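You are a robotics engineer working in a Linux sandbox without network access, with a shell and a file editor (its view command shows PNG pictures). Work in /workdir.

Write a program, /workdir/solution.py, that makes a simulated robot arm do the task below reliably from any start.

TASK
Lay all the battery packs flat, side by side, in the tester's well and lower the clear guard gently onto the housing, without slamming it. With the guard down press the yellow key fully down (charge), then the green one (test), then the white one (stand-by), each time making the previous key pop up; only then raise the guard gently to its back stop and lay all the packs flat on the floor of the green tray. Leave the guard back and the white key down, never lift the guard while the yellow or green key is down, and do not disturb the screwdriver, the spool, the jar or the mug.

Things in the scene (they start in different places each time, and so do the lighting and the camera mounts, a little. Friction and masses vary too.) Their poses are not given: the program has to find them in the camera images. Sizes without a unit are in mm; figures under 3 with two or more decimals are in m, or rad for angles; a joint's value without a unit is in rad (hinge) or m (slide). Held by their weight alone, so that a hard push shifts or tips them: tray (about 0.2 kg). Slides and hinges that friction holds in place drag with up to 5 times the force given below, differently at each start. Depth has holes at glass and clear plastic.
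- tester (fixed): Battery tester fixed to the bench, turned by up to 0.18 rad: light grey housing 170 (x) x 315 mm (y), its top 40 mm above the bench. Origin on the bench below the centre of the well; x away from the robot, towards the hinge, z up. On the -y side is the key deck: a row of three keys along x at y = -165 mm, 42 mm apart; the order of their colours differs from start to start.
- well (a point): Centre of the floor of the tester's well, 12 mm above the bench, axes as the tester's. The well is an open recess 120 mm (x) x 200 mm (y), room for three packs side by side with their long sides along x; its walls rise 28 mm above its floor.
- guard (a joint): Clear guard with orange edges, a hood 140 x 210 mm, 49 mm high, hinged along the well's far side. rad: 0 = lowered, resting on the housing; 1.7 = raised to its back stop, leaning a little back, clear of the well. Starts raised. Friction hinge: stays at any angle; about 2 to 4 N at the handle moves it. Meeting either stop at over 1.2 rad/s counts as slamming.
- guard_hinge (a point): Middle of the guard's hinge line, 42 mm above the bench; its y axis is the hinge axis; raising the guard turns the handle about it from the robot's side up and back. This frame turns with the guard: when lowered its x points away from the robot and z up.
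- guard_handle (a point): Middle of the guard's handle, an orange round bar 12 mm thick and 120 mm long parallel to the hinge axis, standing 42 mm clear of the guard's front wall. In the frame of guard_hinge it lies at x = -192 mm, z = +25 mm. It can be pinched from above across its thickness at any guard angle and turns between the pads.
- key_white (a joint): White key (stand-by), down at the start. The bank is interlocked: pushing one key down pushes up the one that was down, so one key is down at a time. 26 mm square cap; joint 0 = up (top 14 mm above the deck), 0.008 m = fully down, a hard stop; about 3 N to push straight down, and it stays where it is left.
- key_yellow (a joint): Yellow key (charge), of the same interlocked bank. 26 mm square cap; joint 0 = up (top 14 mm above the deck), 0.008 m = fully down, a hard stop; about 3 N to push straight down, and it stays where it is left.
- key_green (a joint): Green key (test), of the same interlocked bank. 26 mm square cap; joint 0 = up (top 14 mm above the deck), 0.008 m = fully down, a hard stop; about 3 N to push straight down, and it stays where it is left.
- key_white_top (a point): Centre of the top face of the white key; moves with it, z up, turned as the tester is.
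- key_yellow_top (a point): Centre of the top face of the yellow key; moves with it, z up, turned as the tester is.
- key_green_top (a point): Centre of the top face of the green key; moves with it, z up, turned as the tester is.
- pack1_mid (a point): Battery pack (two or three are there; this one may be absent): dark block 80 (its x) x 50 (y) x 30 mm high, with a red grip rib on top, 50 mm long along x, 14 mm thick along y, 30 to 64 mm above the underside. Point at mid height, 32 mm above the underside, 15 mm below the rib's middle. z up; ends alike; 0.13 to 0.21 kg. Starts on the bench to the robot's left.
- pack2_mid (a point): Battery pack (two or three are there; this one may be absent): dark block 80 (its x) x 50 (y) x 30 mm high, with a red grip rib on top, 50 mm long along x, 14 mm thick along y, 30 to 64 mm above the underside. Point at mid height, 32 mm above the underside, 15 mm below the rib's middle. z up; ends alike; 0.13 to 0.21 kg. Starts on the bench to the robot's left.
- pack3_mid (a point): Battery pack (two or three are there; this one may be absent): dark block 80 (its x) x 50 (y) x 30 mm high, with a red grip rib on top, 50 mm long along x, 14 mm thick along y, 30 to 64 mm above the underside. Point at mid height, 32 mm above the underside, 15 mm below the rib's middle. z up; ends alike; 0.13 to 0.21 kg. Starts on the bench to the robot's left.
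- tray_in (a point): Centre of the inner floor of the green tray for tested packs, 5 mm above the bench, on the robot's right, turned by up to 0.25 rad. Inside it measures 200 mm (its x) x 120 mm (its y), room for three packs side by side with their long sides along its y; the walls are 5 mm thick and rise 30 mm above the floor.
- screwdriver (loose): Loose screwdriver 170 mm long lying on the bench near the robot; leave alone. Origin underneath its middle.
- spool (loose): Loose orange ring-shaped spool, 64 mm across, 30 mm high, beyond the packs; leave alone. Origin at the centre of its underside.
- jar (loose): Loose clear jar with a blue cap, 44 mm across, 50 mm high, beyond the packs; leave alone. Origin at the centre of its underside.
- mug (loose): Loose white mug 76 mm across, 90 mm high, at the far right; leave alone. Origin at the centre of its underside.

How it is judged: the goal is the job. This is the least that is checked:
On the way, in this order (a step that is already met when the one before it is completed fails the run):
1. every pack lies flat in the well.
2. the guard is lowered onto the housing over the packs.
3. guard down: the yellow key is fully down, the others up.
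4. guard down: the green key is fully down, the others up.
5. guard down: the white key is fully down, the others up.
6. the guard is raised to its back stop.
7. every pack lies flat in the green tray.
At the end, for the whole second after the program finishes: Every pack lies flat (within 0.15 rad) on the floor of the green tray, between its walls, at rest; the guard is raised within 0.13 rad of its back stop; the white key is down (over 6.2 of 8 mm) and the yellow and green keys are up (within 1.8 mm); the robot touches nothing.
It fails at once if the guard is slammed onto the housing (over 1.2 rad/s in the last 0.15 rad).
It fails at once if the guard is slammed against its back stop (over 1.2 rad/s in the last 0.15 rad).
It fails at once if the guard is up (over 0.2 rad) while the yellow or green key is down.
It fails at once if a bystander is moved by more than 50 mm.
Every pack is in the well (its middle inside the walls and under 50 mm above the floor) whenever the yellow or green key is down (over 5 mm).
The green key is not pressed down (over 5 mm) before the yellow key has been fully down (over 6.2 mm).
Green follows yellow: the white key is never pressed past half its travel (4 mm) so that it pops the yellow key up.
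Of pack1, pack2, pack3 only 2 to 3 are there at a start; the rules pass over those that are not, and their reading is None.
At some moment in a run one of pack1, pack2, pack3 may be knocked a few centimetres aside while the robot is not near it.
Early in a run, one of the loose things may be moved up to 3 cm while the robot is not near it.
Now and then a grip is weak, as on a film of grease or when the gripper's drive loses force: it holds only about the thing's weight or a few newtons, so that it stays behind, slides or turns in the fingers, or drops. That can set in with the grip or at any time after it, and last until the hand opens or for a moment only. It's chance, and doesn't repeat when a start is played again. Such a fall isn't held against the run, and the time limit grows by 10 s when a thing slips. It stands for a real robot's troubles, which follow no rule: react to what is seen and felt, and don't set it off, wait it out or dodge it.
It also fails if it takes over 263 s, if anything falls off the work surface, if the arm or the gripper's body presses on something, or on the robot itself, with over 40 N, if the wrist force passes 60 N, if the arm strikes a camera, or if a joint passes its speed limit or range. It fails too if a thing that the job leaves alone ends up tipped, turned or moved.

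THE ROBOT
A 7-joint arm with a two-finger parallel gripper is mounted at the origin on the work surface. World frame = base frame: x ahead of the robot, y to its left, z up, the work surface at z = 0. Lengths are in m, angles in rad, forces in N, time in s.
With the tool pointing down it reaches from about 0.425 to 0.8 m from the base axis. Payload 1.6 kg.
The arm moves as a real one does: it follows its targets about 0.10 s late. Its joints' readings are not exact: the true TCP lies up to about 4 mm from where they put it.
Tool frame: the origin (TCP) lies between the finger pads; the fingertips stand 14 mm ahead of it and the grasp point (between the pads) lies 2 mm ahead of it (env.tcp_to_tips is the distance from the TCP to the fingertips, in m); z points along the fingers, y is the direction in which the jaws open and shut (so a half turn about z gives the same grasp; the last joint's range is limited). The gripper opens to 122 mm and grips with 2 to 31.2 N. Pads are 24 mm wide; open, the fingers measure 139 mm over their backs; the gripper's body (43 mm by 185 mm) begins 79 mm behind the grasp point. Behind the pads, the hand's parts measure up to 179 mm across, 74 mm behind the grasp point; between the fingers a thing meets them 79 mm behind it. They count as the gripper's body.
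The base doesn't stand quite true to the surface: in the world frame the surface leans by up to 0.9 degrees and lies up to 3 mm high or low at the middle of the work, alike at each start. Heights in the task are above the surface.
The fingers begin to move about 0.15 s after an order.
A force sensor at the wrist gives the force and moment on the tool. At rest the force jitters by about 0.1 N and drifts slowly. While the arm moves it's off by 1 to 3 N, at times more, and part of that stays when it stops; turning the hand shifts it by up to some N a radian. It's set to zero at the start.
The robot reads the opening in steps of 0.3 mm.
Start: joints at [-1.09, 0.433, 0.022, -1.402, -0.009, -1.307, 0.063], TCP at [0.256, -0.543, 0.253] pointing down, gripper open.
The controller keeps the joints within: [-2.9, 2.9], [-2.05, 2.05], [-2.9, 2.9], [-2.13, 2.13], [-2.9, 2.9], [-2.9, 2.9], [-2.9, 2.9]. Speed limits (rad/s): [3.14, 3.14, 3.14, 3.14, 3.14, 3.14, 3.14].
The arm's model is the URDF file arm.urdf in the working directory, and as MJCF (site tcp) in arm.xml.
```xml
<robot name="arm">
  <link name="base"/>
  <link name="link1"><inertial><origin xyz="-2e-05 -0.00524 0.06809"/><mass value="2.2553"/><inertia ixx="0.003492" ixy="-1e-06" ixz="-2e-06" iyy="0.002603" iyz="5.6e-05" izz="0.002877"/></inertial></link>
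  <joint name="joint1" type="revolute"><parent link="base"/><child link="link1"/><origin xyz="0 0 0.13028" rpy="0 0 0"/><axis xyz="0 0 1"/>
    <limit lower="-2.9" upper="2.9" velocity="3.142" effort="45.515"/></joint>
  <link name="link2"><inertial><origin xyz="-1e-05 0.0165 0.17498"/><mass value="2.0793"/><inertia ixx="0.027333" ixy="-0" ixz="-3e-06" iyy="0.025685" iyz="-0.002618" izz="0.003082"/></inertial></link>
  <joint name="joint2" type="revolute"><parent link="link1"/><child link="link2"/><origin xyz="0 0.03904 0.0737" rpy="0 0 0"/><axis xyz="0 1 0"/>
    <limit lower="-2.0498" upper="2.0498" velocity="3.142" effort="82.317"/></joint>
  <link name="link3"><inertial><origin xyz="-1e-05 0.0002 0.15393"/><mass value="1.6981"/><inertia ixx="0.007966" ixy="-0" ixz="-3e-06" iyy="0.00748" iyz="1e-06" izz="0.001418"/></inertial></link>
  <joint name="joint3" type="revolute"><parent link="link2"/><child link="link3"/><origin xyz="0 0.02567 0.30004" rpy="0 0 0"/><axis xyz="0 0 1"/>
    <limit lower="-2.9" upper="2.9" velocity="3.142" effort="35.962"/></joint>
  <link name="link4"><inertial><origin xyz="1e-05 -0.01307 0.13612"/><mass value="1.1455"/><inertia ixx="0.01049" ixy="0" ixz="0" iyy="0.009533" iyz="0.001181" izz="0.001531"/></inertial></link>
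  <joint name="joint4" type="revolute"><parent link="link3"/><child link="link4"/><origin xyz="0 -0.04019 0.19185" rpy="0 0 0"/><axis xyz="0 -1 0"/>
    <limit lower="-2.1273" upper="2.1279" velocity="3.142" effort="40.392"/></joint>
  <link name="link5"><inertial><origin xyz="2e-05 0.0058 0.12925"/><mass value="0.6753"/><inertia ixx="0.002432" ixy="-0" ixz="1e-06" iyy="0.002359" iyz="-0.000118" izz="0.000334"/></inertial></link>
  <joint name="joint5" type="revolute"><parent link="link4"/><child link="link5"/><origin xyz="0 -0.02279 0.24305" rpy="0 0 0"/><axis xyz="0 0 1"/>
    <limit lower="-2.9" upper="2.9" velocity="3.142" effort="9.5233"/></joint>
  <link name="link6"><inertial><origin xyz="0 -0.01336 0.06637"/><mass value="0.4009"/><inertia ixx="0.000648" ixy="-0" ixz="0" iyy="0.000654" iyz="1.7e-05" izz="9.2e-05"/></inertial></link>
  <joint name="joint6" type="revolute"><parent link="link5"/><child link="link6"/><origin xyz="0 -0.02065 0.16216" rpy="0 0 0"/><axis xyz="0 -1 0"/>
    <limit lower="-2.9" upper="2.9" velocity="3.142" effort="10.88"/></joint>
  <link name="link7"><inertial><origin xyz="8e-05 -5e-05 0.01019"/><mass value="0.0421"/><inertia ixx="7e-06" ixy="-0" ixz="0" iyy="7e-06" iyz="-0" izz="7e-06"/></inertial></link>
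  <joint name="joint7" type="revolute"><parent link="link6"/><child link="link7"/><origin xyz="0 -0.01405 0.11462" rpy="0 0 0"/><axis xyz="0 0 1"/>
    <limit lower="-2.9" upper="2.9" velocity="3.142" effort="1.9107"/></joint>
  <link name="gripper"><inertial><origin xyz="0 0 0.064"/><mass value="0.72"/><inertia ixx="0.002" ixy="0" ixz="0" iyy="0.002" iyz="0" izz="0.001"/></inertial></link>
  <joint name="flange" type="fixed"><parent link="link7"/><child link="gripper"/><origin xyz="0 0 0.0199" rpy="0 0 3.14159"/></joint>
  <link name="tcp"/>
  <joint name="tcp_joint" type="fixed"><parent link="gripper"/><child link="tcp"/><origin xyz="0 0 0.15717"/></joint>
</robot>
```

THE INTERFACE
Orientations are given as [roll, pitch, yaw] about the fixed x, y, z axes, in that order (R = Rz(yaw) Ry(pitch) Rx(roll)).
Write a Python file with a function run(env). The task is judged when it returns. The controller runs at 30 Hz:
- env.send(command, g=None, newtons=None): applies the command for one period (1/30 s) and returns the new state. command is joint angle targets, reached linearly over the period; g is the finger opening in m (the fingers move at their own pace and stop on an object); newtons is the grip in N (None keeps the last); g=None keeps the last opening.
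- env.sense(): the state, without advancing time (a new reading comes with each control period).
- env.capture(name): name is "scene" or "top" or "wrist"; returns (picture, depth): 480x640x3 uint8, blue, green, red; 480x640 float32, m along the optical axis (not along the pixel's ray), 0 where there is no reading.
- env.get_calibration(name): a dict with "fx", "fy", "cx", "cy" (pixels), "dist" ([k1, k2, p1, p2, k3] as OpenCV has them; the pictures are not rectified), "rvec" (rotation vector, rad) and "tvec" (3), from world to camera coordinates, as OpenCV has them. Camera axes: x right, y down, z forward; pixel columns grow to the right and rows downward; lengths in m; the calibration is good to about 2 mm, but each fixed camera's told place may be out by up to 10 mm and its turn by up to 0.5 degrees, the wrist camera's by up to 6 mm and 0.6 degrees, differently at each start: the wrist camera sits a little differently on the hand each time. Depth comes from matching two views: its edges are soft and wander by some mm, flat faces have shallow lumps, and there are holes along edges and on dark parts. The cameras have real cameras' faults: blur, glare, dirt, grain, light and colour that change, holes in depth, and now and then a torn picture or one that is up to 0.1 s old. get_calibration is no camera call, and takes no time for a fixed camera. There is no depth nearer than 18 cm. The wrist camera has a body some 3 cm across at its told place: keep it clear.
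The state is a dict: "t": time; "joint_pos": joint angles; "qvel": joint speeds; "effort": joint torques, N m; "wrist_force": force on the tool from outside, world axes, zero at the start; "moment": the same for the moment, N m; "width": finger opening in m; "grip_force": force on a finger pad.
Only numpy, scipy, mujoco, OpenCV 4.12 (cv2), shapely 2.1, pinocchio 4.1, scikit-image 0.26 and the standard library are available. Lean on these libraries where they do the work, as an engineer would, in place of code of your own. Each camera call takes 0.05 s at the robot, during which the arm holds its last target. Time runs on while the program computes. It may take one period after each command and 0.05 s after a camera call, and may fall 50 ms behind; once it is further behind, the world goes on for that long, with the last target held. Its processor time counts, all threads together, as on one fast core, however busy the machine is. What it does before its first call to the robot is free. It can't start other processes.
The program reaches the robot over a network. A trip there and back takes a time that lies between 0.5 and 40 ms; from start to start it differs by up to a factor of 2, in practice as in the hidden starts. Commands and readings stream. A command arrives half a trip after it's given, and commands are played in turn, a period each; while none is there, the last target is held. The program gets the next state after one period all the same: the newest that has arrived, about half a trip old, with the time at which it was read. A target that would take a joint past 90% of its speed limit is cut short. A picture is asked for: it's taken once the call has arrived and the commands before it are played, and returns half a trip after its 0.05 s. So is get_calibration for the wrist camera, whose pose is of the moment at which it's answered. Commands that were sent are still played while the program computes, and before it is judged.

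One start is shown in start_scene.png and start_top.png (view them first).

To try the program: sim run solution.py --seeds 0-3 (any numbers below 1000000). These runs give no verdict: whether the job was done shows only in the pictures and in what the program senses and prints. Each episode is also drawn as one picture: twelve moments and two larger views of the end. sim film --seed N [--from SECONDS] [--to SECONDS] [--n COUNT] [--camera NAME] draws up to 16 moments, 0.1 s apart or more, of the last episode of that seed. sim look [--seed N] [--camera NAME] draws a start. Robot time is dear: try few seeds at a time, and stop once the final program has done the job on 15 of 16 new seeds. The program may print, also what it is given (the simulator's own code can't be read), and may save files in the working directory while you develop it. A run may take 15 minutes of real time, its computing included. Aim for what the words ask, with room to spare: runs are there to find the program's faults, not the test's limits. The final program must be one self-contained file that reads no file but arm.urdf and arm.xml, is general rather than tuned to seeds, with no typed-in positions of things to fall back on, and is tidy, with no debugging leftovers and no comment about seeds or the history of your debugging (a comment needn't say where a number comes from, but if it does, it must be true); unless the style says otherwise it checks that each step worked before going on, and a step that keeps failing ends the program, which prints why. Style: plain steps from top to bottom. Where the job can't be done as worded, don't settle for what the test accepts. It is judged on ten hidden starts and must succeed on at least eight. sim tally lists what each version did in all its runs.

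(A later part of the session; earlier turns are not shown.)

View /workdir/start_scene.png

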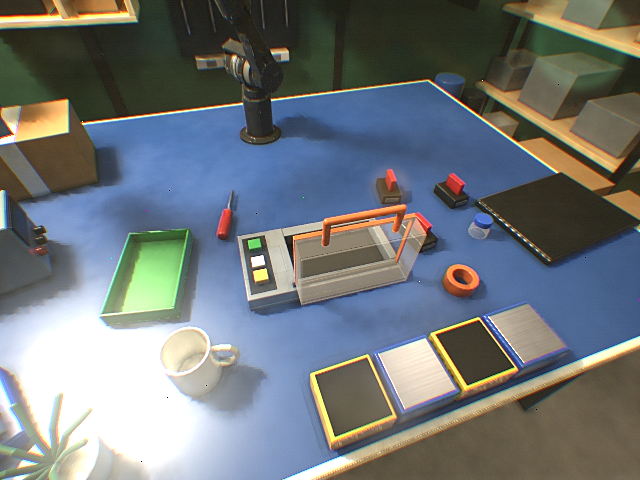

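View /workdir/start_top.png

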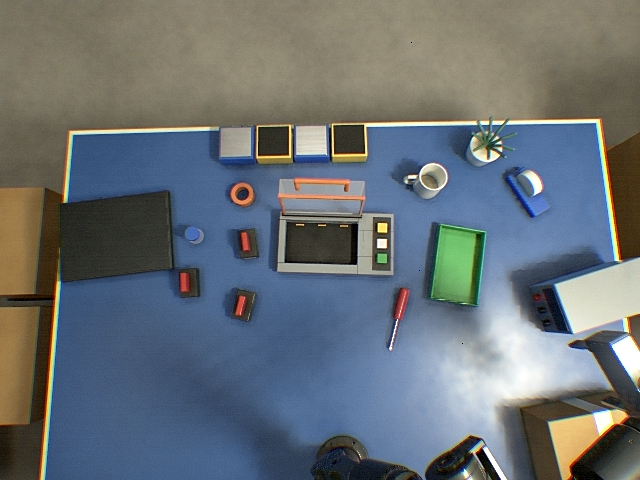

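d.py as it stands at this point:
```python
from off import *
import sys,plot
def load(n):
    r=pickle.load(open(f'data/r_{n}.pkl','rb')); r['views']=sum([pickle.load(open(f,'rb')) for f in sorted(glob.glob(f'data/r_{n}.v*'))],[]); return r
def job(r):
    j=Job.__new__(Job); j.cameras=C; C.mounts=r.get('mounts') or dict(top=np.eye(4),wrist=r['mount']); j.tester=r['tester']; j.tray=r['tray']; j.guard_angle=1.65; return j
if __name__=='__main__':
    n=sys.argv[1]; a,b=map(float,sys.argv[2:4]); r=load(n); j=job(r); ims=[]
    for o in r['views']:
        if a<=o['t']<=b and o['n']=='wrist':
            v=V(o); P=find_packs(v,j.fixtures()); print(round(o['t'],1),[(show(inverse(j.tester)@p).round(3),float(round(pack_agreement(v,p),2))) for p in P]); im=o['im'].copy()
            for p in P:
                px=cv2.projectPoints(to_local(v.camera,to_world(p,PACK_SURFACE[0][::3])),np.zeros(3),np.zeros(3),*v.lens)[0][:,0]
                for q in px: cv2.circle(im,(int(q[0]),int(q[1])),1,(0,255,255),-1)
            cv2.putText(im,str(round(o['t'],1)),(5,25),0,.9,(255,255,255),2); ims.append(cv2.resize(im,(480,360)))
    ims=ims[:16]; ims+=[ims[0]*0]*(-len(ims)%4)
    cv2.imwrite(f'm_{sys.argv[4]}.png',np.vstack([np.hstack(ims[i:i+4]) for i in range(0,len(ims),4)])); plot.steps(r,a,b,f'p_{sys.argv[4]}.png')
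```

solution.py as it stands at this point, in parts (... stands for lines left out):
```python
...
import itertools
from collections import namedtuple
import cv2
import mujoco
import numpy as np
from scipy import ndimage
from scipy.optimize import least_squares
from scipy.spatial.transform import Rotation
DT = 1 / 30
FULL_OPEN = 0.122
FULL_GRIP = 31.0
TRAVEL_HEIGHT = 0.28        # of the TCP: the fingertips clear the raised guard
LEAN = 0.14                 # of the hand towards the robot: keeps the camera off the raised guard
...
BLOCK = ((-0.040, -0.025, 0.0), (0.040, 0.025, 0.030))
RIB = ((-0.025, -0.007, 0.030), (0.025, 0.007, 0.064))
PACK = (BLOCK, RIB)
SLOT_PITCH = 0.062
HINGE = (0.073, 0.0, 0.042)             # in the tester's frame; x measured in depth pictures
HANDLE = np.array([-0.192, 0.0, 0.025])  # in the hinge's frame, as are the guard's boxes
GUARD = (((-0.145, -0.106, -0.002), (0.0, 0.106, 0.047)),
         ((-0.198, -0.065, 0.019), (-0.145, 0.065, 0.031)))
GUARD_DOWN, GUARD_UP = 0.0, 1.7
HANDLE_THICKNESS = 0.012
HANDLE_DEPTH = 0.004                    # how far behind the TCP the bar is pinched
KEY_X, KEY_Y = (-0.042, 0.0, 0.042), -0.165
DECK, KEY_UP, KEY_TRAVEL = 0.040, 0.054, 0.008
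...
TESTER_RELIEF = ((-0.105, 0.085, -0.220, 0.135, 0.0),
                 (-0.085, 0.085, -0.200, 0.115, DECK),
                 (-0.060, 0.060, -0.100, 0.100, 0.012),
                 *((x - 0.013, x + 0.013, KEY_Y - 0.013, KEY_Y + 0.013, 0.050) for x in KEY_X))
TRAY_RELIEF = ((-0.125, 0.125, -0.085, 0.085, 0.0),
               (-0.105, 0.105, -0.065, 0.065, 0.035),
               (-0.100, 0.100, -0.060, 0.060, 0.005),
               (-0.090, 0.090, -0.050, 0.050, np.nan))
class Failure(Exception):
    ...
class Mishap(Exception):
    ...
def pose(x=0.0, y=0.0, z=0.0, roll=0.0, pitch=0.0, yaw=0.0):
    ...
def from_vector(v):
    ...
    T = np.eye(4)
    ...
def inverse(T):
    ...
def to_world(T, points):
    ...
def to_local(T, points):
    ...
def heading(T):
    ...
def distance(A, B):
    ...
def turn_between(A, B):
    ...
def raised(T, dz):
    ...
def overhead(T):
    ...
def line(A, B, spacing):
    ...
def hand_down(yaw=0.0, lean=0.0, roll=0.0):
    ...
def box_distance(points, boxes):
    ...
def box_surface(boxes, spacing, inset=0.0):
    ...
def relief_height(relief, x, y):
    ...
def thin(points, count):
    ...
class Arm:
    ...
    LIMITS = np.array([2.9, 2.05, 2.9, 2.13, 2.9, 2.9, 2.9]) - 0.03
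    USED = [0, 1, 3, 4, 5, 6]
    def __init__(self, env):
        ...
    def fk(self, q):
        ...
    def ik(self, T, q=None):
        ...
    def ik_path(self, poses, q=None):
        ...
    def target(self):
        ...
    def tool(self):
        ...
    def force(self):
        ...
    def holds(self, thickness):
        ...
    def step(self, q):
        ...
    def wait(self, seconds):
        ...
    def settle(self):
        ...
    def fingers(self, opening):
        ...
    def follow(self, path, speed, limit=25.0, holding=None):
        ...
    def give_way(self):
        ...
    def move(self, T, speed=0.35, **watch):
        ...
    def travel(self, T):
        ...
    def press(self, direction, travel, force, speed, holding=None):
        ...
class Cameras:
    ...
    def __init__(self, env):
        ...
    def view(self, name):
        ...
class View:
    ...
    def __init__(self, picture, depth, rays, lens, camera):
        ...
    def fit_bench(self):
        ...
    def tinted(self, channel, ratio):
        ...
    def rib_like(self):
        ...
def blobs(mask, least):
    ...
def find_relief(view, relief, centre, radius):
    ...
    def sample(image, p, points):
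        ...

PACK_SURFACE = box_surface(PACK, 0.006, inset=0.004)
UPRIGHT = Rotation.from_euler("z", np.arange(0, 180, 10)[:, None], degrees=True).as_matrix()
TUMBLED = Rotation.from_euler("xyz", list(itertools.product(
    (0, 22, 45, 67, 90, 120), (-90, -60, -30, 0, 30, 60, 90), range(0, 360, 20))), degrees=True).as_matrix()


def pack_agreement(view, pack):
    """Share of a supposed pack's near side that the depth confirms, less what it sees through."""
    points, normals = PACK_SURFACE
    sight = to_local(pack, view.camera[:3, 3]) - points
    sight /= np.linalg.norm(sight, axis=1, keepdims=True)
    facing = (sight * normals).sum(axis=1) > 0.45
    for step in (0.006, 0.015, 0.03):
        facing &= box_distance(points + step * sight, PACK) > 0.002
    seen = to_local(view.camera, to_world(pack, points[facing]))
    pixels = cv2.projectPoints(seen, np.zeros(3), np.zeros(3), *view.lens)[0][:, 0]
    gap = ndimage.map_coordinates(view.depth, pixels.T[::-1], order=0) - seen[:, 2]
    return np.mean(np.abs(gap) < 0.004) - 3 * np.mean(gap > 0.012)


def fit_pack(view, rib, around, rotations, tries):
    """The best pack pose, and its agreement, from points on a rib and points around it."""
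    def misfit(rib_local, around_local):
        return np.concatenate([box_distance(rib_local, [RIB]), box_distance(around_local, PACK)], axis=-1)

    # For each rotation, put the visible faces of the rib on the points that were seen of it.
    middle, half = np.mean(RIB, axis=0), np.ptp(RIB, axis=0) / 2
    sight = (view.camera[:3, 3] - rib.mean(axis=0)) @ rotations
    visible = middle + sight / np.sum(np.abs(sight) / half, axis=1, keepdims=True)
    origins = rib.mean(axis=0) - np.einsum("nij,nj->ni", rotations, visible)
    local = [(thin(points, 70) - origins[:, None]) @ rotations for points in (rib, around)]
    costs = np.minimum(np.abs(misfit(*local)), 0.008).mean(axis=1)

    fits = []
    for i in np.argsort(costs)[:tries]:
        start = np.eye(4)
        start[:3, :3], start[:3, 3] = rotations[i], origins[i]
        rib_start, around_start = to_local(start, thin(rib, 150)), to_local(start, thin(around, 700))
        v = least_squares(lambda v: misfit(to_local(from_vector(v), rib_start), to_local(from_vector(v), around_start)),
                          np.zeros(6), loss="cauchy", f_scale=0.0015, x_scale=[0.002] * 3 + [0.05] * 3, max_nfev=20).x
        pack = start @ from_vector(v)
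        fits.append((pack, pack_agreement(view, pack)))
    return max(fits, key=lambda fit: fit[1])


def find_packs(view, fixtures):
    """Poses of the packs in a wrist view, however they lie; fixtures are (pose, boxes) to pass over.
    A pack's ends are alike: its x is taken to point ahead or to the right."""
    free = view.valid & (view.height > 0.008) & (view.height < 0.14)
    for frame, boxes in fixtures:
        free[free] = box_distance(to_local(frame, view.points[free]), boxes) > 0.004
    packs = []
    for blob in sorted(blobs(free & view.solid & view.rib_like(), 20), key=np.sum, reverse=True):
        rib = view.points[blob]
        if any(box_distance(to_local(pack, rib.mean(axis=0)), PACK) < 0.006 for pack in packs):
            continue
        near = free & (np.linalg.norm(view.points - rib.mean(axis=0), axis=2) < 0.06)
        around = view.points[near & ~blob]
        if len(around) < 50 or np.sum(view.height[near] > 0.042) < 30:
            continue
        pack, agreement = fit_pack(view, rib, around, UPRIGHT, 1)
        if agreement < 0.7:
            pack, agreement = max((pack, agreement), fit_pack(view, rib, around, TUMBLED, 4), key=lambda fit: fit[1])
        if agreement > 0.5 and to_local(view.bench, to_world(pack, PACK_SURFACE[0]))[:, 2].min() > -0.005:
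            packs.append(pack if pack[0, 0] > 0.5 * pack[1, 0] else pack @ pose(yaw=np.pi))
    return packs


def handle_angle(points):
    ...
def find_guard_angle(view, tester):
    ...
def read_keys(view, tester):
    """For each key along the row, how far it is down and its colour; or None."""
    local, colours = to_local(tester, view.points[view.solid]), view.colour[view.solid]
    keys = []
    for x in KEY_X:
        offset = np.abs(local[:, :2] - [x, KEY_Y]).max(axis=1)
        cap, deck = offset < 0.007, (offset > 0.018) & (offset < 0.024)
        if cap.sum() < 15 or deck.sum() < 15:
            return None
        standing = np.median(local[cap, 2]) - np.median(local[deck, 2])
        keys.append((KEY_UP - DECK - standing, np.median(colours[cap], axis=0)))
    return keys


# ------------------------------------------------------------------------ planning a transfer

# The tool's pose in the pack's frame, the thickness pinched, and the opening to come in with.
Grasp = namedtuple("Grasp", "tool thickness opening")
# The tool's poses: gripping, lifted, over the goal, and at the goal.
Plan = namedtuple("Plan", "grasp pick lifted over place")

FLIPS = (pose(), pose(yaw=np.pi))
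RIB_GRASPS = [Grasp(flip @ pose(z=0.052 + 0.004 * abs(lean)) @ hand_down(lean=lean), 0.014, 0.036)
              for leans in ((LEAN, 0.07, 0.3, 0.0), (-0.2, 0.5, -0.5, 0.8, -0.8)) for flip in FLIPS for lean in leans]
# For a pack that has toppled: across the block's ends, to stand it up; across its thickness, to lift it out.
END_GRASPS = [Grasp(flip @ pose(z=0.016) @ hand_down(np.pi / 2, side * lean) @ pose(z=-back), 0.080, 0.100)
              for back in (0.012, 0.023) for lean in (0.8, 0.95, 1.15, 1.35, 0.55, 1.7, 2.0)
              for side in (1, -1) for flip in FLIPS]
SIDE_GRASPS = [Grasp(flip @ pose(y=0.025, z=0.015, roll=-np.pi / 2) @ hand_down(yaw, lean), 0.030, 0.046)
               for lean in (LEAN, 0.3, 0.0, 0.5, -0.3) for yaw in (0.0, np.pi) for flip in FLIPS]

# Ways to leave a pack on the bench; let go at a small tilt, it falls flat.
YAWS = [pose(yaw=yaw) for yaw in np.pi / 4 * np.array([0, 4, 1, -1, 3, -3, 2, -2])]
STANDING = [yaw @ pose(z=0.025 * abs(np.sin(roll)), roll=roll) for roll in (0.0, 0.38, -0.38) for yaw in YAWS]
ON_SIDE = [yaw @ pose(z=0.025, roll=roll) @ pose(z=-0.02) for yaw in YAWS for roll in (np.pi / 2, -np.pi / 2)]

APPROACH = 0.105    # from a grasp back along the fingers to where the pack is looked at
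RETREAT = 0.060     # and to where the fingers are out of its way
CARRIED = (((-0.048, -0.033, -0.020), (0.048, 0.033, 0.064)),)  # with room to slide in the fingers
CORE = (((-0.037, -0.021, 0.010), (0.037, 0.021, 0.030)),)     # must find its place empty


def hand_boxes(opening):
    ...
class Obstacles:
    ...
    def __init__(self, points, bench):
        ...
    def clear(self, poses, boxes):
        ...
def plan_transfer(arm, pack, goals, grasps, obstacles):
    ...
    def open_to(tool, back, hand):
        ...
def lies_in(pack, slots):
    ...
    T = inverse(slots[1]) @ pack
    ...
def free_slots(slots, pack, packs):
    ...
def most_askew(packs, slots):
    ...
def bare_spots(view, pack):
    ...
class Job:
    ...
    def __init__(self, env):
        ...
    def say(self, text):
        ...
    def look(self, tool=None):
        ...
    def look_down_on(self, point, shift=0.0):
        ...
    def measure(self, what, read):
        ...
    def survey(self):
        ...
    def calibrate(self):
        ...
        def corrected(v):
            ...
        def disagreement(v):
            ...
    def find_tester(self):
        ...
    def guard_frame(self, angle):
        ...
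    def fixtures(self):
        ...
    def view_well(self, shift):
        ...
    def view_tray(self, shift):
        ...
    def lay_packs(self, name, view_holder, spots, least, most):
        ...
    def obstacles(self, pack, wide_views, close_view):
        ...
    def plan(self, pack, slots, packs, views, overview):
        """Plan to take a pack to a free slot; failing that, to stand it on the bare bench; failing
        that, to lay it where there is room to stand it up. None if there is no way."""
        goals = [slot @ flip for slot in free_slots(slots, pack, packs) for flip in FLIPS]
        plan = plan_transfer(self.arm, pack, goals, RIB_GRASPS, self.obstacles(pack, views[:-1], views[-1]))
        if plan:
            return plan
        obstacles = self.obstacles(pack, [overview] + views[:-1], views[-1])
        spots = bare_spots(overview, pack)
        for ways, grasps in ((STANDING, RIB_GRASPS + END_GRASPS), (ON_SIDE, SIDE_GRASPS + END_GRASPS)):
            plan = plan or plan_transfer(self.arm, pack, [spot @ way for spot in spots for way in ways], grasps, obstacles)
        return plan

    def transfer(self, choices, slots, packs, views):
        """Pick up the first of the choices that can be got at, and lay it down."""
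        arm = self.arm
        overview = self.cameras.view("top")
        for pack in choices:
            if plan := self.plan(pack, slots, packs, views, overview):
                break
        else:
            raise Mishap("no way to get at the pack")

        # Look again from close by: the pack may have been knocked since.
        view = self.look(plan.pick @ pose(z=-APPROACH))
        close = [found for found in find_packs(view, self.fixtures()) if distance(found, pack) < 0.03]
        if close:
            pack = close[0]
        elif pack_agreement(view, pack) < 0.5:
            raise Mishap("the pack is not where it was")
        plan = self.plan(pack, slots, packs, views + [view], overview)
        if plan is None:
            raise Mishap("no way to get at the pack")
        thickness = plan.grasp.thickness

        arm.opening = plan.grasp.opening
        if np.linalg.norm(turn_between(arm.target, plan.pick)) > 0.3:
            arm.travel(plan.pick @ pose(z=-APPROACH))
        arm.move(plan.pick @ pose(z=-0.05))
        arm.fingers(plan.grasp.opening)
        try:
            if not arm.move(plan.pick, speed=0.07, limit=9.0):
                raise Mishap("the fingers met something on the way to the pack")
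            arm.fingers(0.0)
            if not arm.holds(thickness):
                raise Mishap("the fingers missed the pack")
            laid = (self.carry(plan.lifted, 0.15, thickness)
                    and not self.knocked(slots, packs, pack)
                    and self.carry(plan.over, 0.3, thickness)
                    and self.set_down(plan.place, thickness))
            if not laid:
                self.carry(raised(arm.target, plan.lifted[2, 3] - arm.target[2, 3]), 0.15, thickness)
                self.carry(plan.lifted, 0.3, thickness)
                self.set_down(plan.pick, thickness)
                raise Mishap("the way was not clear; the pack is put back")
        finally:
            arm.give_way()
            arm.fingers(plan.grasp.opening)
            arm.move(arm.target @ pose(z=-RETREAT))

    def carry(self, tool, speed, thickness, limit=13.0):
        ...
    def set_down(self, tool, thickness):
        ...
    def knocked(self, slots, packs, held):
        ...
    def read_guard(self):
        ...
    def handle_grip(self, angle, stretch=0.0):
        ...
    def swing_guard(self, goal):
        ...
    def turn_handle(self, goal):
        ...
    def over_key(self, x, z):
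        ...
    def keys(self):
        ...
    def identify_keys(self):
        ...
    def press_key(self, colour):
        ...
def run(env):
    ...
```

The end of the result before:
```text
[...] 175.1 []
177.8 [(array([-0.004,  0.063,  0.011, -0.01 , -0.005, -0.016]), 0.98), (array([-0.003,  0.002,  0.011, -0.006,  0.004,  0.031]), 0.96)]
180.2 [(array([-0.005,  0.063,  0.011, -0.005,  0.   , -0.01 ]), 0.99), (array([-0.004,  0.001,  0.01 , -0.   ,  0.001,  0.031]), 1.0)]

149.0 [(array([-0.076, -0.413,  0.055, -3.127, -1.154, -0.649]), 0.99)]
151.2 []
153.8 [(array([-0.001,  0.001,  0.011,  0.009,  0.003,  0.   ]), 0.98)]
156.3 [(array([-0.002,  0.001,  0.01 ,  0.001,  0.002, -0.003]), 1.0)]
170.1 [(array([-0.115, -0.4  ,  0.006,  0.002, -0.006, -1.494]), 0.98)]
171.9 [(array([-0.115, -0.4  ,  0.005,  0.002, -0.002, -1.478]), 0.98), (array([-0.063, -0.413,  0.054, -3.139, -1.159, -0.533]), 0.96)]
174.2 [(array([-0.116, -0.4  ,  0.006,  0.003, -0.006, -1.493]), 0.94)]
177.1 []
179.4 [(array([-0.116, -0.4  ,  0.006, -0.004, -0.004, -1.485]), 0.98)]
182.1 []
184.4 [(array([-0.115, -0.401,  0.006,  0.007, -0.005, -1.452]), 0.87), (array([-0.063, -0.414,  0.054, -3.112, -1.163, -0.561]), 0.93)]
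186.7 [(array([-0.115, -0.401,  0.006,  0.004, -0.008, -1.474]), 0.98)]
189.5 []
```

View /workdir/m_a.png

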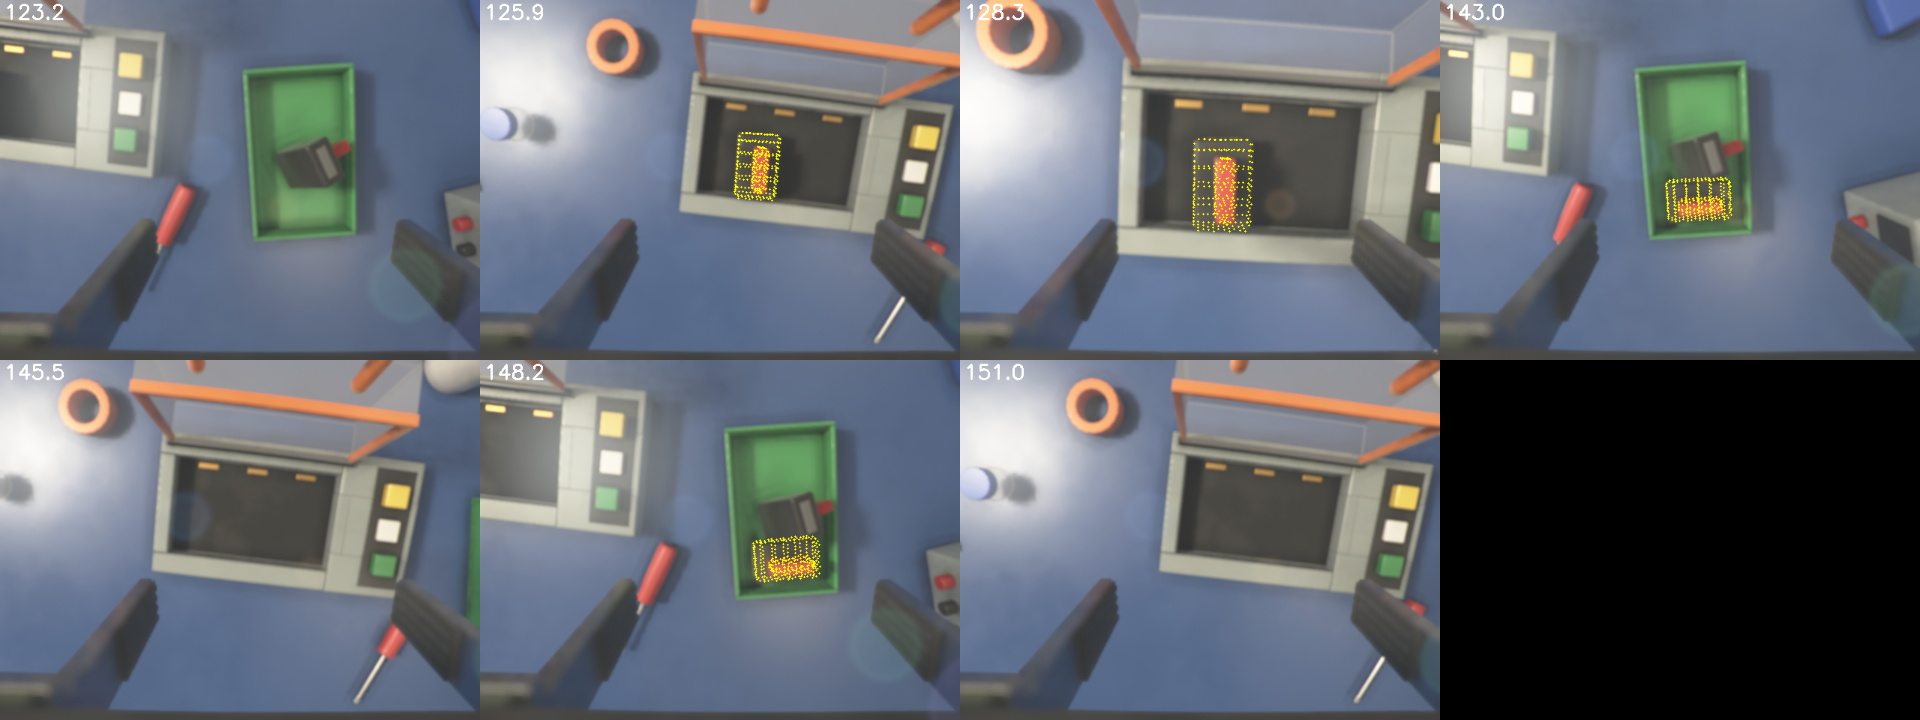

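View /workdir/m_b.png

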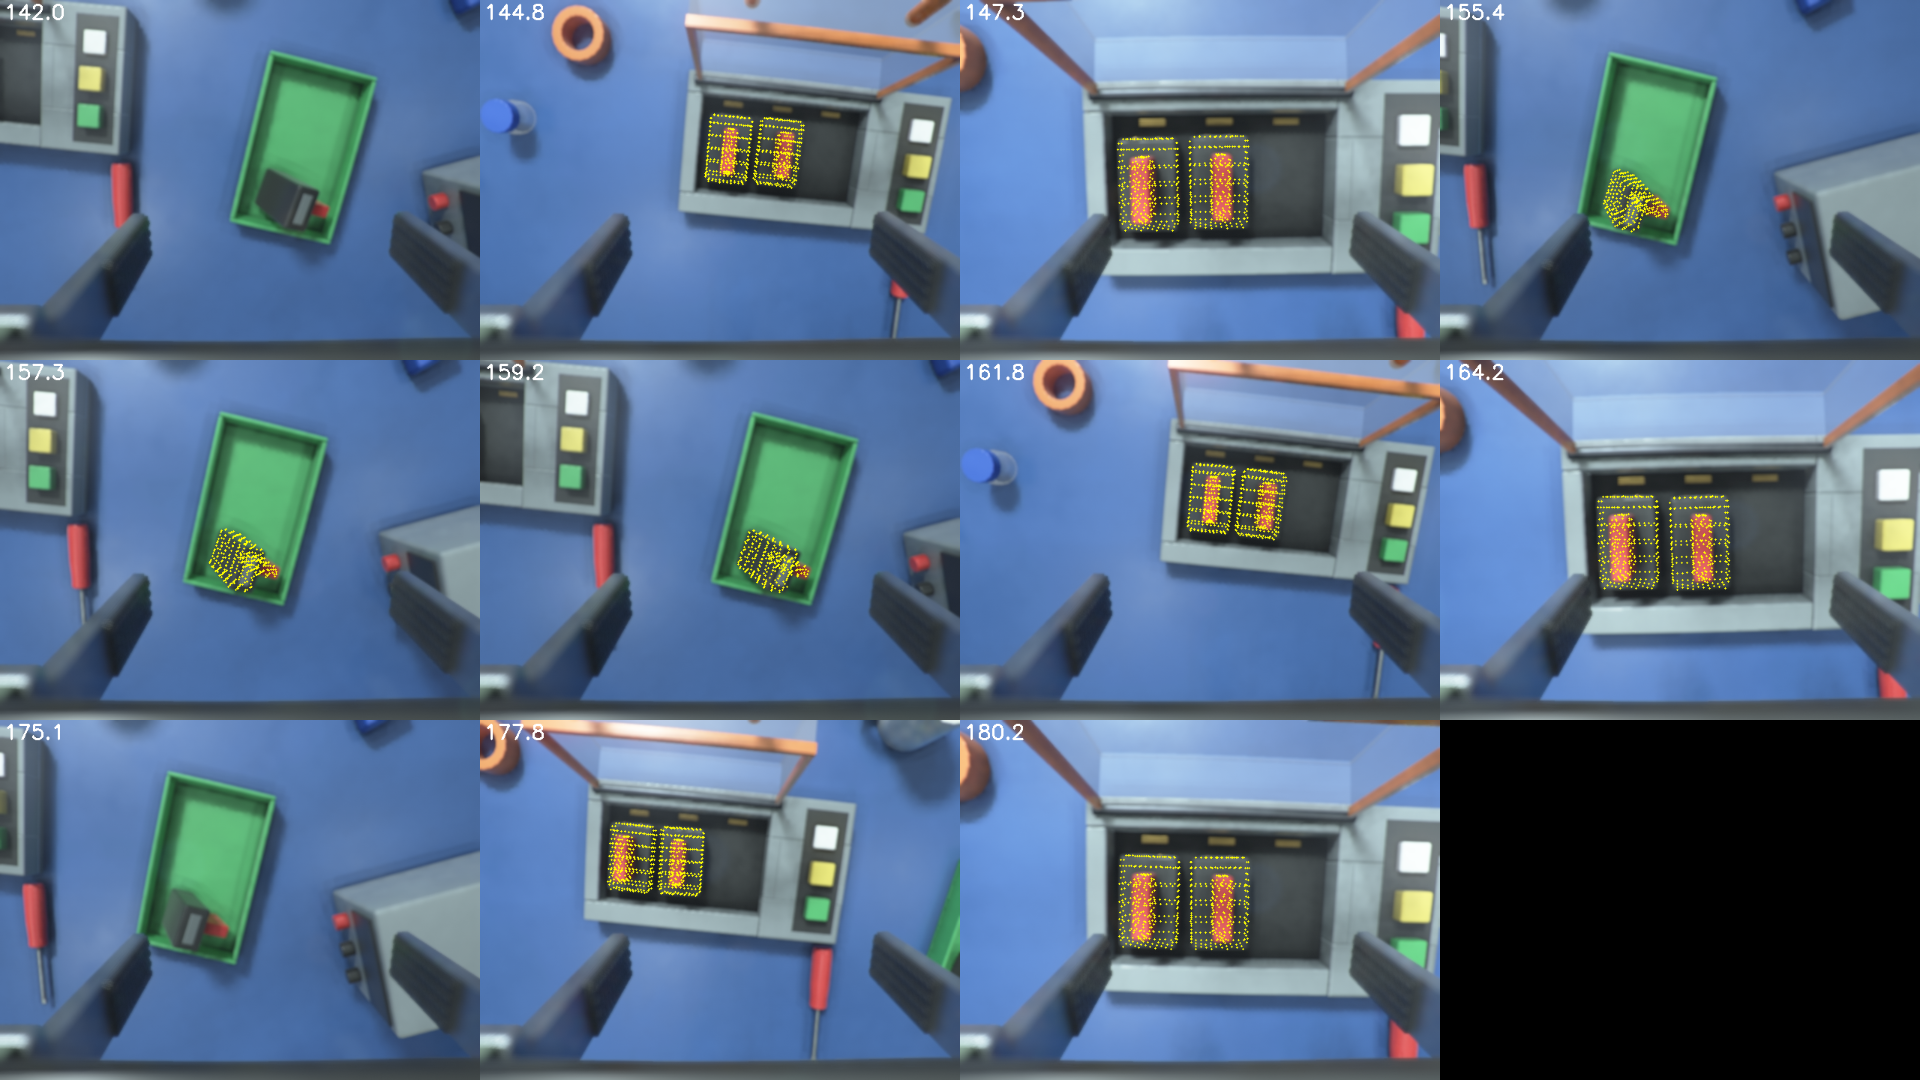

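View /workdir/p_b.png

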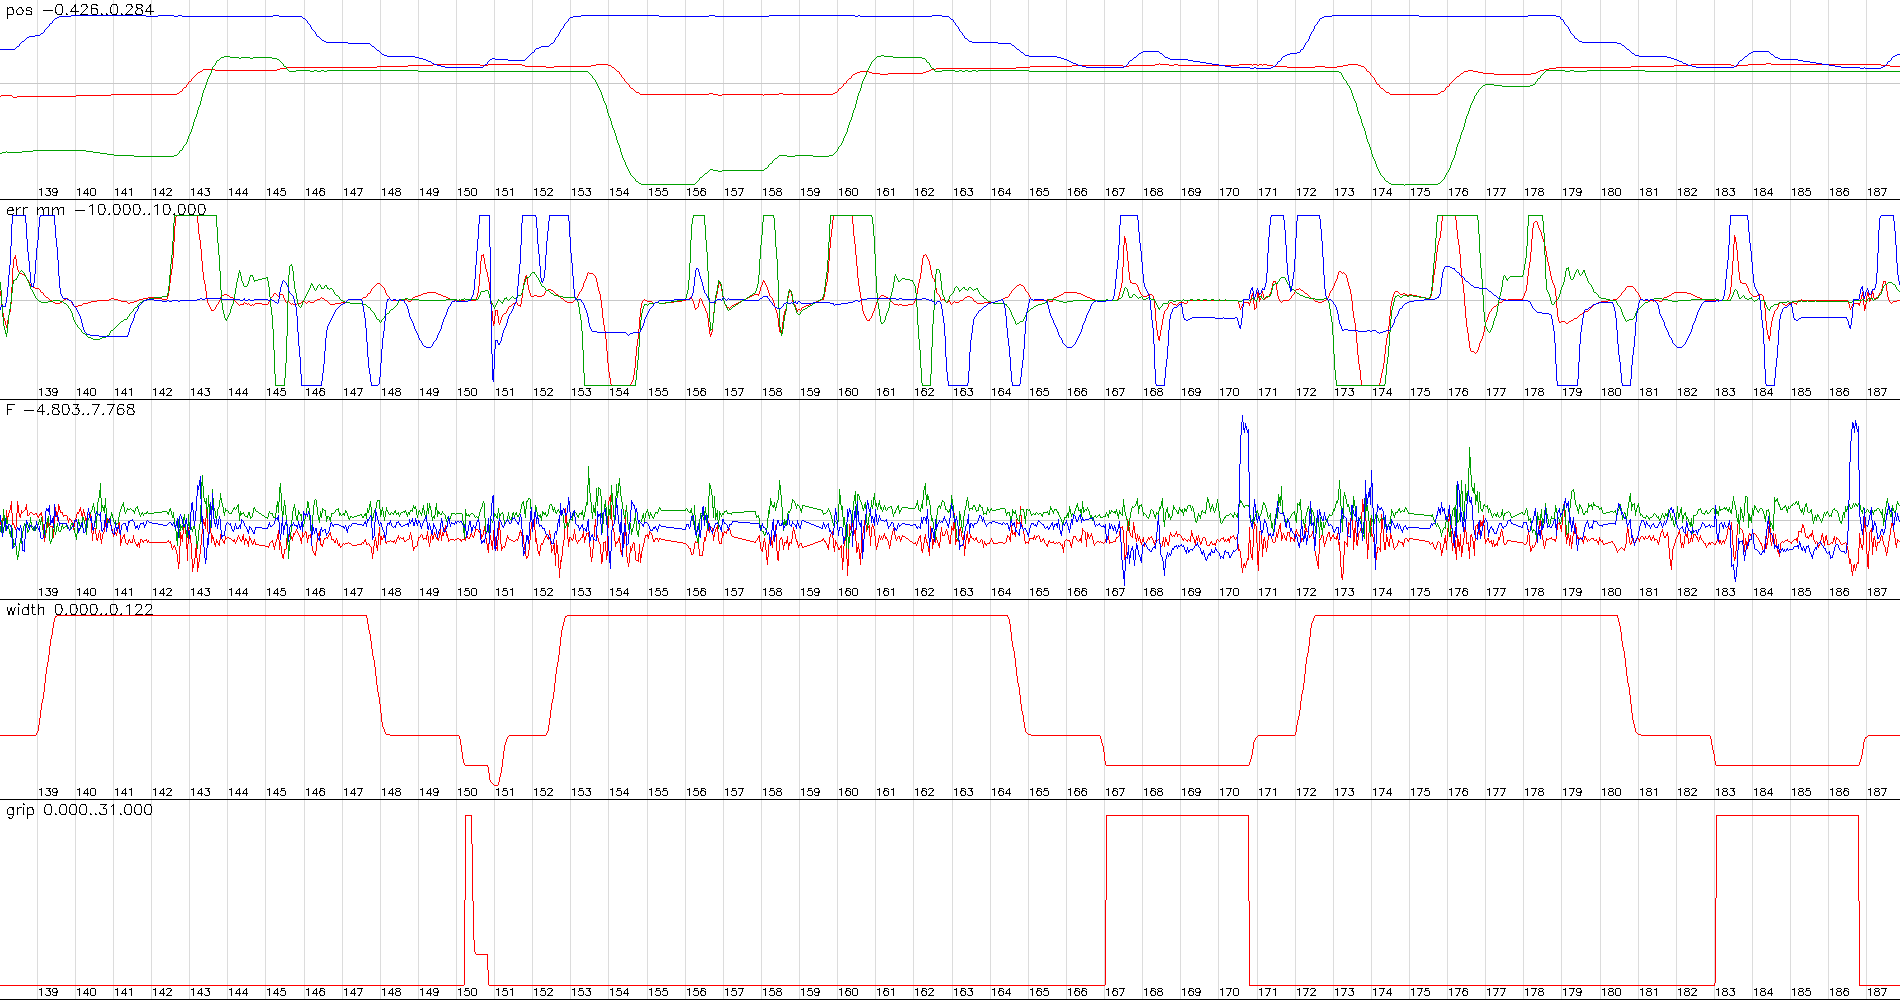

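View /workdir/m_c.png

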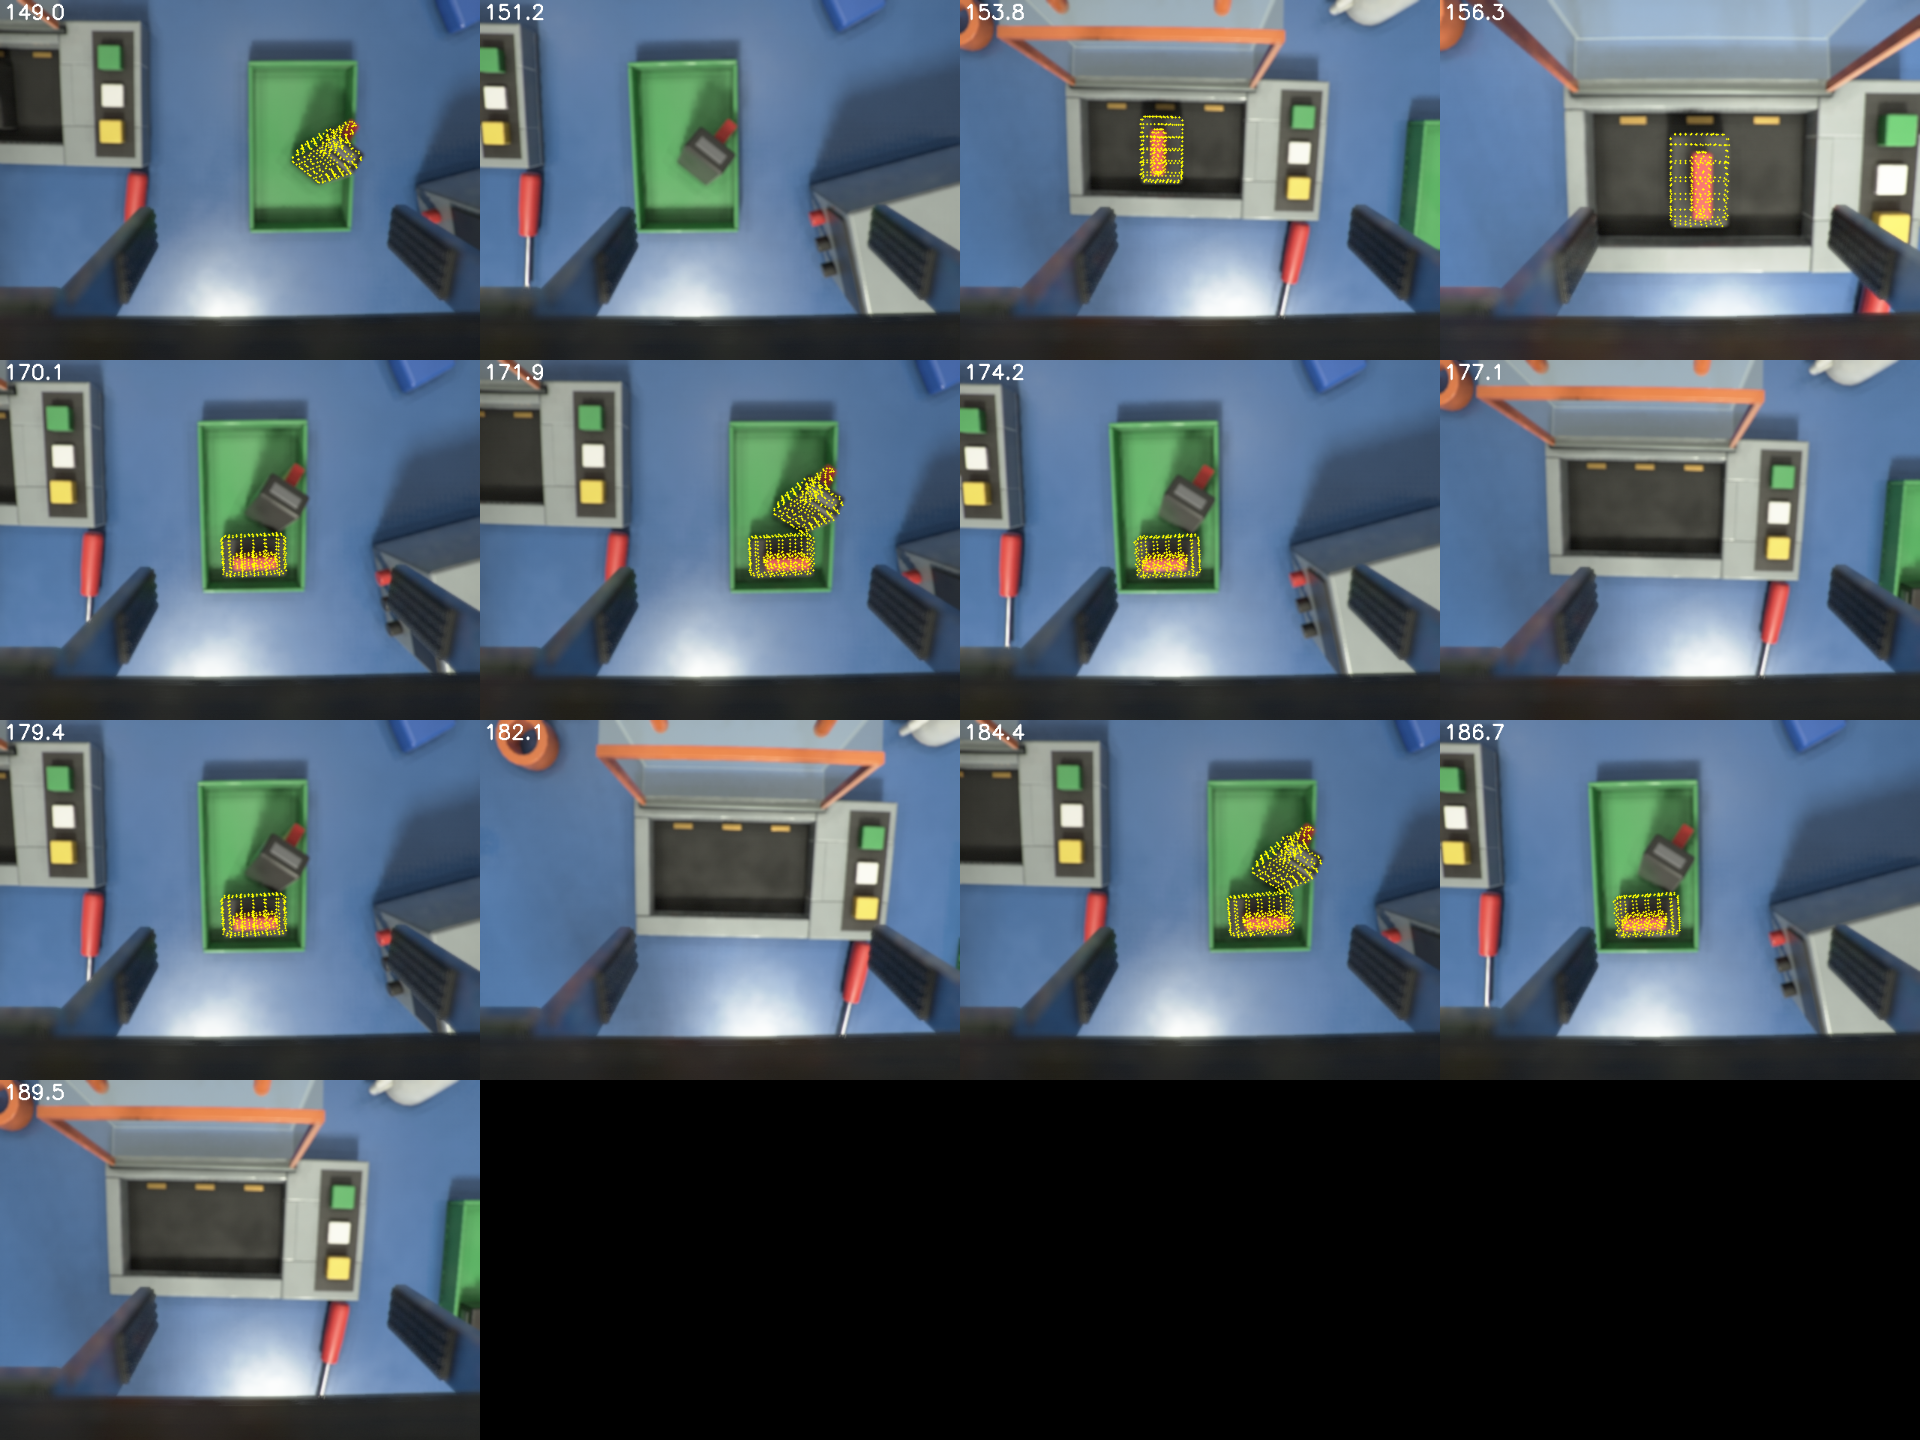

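```bash
cd /workdir; mv old/* data/; python - <<'E'
s=open('solution.py').read()
def rep(a,b):
    global s
    assert s.count(a)==1,(a,s.count(a)); s=s.replace(a,b)
def between(a,b,new):
    global s
    i=s.index(a); j=s.index(b,i); s=s[:i]+new+s[j:]
between('TUMBLED = ','def pack_agreement','''TOPPLED = Rotation.from_euler("xyz", [(roll, pitch, yaw) for roll, pitch in (
    (25, 0), (50, 0), (90, 0), (118, 0), (0, 25), (0, 55), (0, 90), (0, 114),
    (30, 30), (30, -30), (90, 25), (90, -25), (118, 25), (118, -25)) for yaw in range(0, 360, 15)],
    degrees=True).as_matrix()


''')
between('    # For each rotation, put','    fits = []','''    # For each rotation, slide the pack from the rib's middle until the points lie on it.
    few_rib, few_around = ((thin(points, 50) - rib.mean(axis=0)) @ rotations for points in (rib, around))
    shifts = np.tile(np.mean(RIB, axis=0), (len(rotations), 1, 1))
    sight = (view.camera[:3, 3] - rib.mean(axis=0)) @ rotations
    shifts[:, 0] += sight / np.sum(np.abs(sight) / np.ptp(RIB, axis=0) * 2, axis=1, keepdims=True)
    for _ in range(slides):
        pulls = [np.clip(points + shifts, *box) - points - shifts for points, box in ((few_rib, RIB), (few_around, BLOCK))]
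        shifts += 1.5 * np.concatenate(pulls, axis=1).mean(axis=1, keepdims=True)
    costs = np.minimum(np.abs(misfit(few_rib + shifts, few_around + shifts)), 0.008).mean(axis=1)
    origins = rib.mean(axis=0) - np.einsum("nij,nj->ni", rotations, shifts[:, 0])

''')
rep("def fit_pack(view, rib, around, rotations, tries):","def fit_pack(view, rib, around, rotations, slides, tries):")
rep("fit_pack(view, rib, around, UPRIGHT, 1)","fit_pack(view, rib, around, UPRIGHT, 0, 1)")
rep("fit_pack(view, rib, around, TUMBLED, 4)","fit_pack(view, rib, around, TOPPLED, 10, 6)")
rep("fits.append((pack, pack_agreement(view, pack)))\n","fits.append((pack, pack_agreement(view, pack)))\n        if fits[-1][1] > 0.85:\n            break\n")
rep("axis=2) < 0.06)","axis=2) < 0.065)")
between('# For a pack that has toppled','APPROACH =','''# For a pack that has toppled: across the block's length or width, to stand it up; across its
# thickness, to lift it out of a tight place.
BLOCK_GRASPS = [Grasp(flip @ pose(z=0.016) @ hand_down(yaw, side * lean) @ pose(z=-back), size, size + 0.020)
                for yaw, size, back in ((np.pi / 2, 0.080, 0.012), (0.0, 0.050, 0.012),
                                        (np.pi / 2, 0.080, 0.023), (0.0, 0.050, 0.030))
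                for lean in (0.8, 0.95, 1.15, 1.35, 1.5, 0.55, 1.7, 2.0) for side in (1, -1) for flip in FLIPS]
EDGE_GRASPS = [Grasp(flip @ edge @ hand_down(yaw, lean), 0.030, 0.046)
               for edge in (pose(y=0.025, z=0.015, roll=-np.pi / 2),
                            pose(x=0.041, z=0.015, roll=-np.pi / 2, yaw=-np.pi / 2))
               for lean in (LEAN, 0.3, 0.0, 0.5, -0.3) for yaw in (0.0, np.pi) for flip in FLIPS]

# Ways to leave a pack on the bench. Let go at a small tilt, it falls flat.
YAWS = [pose(yaw=yaw) for yaw in np.pi / 4 * np.array([0, 4, 1, -1, 3, -3, 2, -2])]


def resting(*tilts):
    """Poses of a pack that touches the bench at each (roll, pitch), turned every way."""
    corners = box_surface(PACK, 1.0)[0]
    poses = [pose(roll=roll, pitch=pitch) @ pose(z=-0.02) for roll, pitch in tilts]
    return [yaw @ raised(T, -to_world(T, corners)[:, 2].min()) for T in poses for yaw in YAWS]


STANDING = resting((0, 0), (0.38, 0), (-0.38, 0), (0, 0.5), (0, -0.5))
LYING = resting((np.pi / 2, 0), (-np.pi / 2, 0), (0, np.pi / 2), (0, -np.pi / 2))

''')
rep("((STANDING, RIB_GRASPS + END_GRASPS), (ON_SIDE, SIDE_GRASPS + END_GRASPS))","((STANDING, RIB_GRASPS + BLOCK_GRASPS), (LYING, EDGE_GRASPS + BLOCK_GRASPS))")
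rep('''                    and not self.knocked(slots, packs, pack)
''','''                    and not self.knocked(slots, packs, pack)
                    and arm.state["grip_force"] > FULL_GRIP / 2
''')
rep('"the way was not clear; the pack is put back"','"the way was blocked or the grip weak; the pack is put back"')
open('solution.py','w').write(s)
E
cat > det.py <<'E'
from d import *
cases=[('5803_419',120,172),('5809_473',138,190),('5720_249',25,50),('5720_249',146,190),('5803_420',25,88),('5723_252',128,165)]
for n,a,b in cases:
    r=load(n); j=job(r); res=[]
    for o in r['views']:
        if a<=o['t']<=b and o['n']=='wrist':
            v=V(o); t=time.process_time(); P=find_packs(v,j.fixtures()); t=time.process_time()-t
            res.append(f"{o['t']:.0f}[{t:.1f}s]:"+','.join(f"{np.degrees(np.arccos(p[2,2])):.0f}/{pack_agreement(v,p):.2f}" for p in P))
    print(n,'  '.join(res))
E
OMP_NUM_THREADS=1 python det.py
```

```text
5803_419 123[1.8s]:  126[0.1s]:0/0.99  128[0.1s]:1/1.00  143[2.1s]:1/0.96  145[0.8s]:  148[2.0s]:2/0.93  151[0.0s]:  153[2.1s]:1/1.00  156[0.9s]:  158[1.9s]:2/0.96  161[0.8s]:  163[1.6s]:1/0.95  166[0.0s]:  168[1.9s]:2/0.99  171[0.8s]:
5809_473 142[1.3s]:  145[0.2s]:1/0.96,1/0.93  147[0.2s]:1/1.00,1/0.99  155[1.5s]:  157[1.7s]:  159[1.7s]:  162[0.2s]:1/0.96,0/0.92  164[0.3s]:1/0.98,1/0.99  175[1.6s]:  178[0.3s]:2/0.98,1/0.90  180[0.3s]:1/0.99,1/0.99
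5720_249 28[0.2s]:1/0.97,24/0.96  30[0.1s]:24/1.00  44[1.3s]:  47[0.2s]:0/0.79,0/0.96  50[0.2s]:0/1.00
5720_249 149[1.9s]:  151[1.6s]:  154[0.8s]:0/0.99  156[0.1s]:1/1.00  170[1.8s]:1/0.98  172[2.0s]:1/0.94  174[1.7s]:1/0.96  177[0.7s]:  179[0.9s]:1/0.98  182[0.7s]:  184[1.9s]:1/0.87  187[1.9s]:1/0.99  190[0.8s]:
5803_420 28[0.0s]:  30[0.4s]:118/0.96,1/0.94  33[0.3s]:118/0.92,1/1.00  45[0.8s]:0/0.93  48[0.4s]:0/0.88,118/1.00  50[0.4s]:1/0.71,118/0.86  52[0.1s]:1/0.96  54[0.4s]:1/0.76,118/0.98  57[1.0s]:118/0.95,2/0.56  59[0.9s]:1/0.99  62[0.4s]:1/0.97,118/0.95  64[0.3s]:1/1.00,118/0.90  67[0.8s]:1/0.99  70[0.3s]:1/1.00,118/0.97  72[0.4s]:1/0.99,118/0.88  74[0.4s]:0/0.98,119/0.96  76[0.4s]:1/0.77,118/0.98  78[1.0s]:118/0.95,2/0.55  81[0.9s]:1/0.99  84[0.4s]:0/0.97,119/0.95  86[0.4s]:1/0.98,118/0.93
5723_252 131[0.3s]:117/0.90  134[0.5s]:1/1.00  137[0.1s]:1/1.00  151[0.3s]:117/0.97,1/0.98  153[0.6s]:  156[0.3s]:1/0.94,117/0.93  159[0.5s]:  162[1.3s]:117/0.99,1/0.96
```

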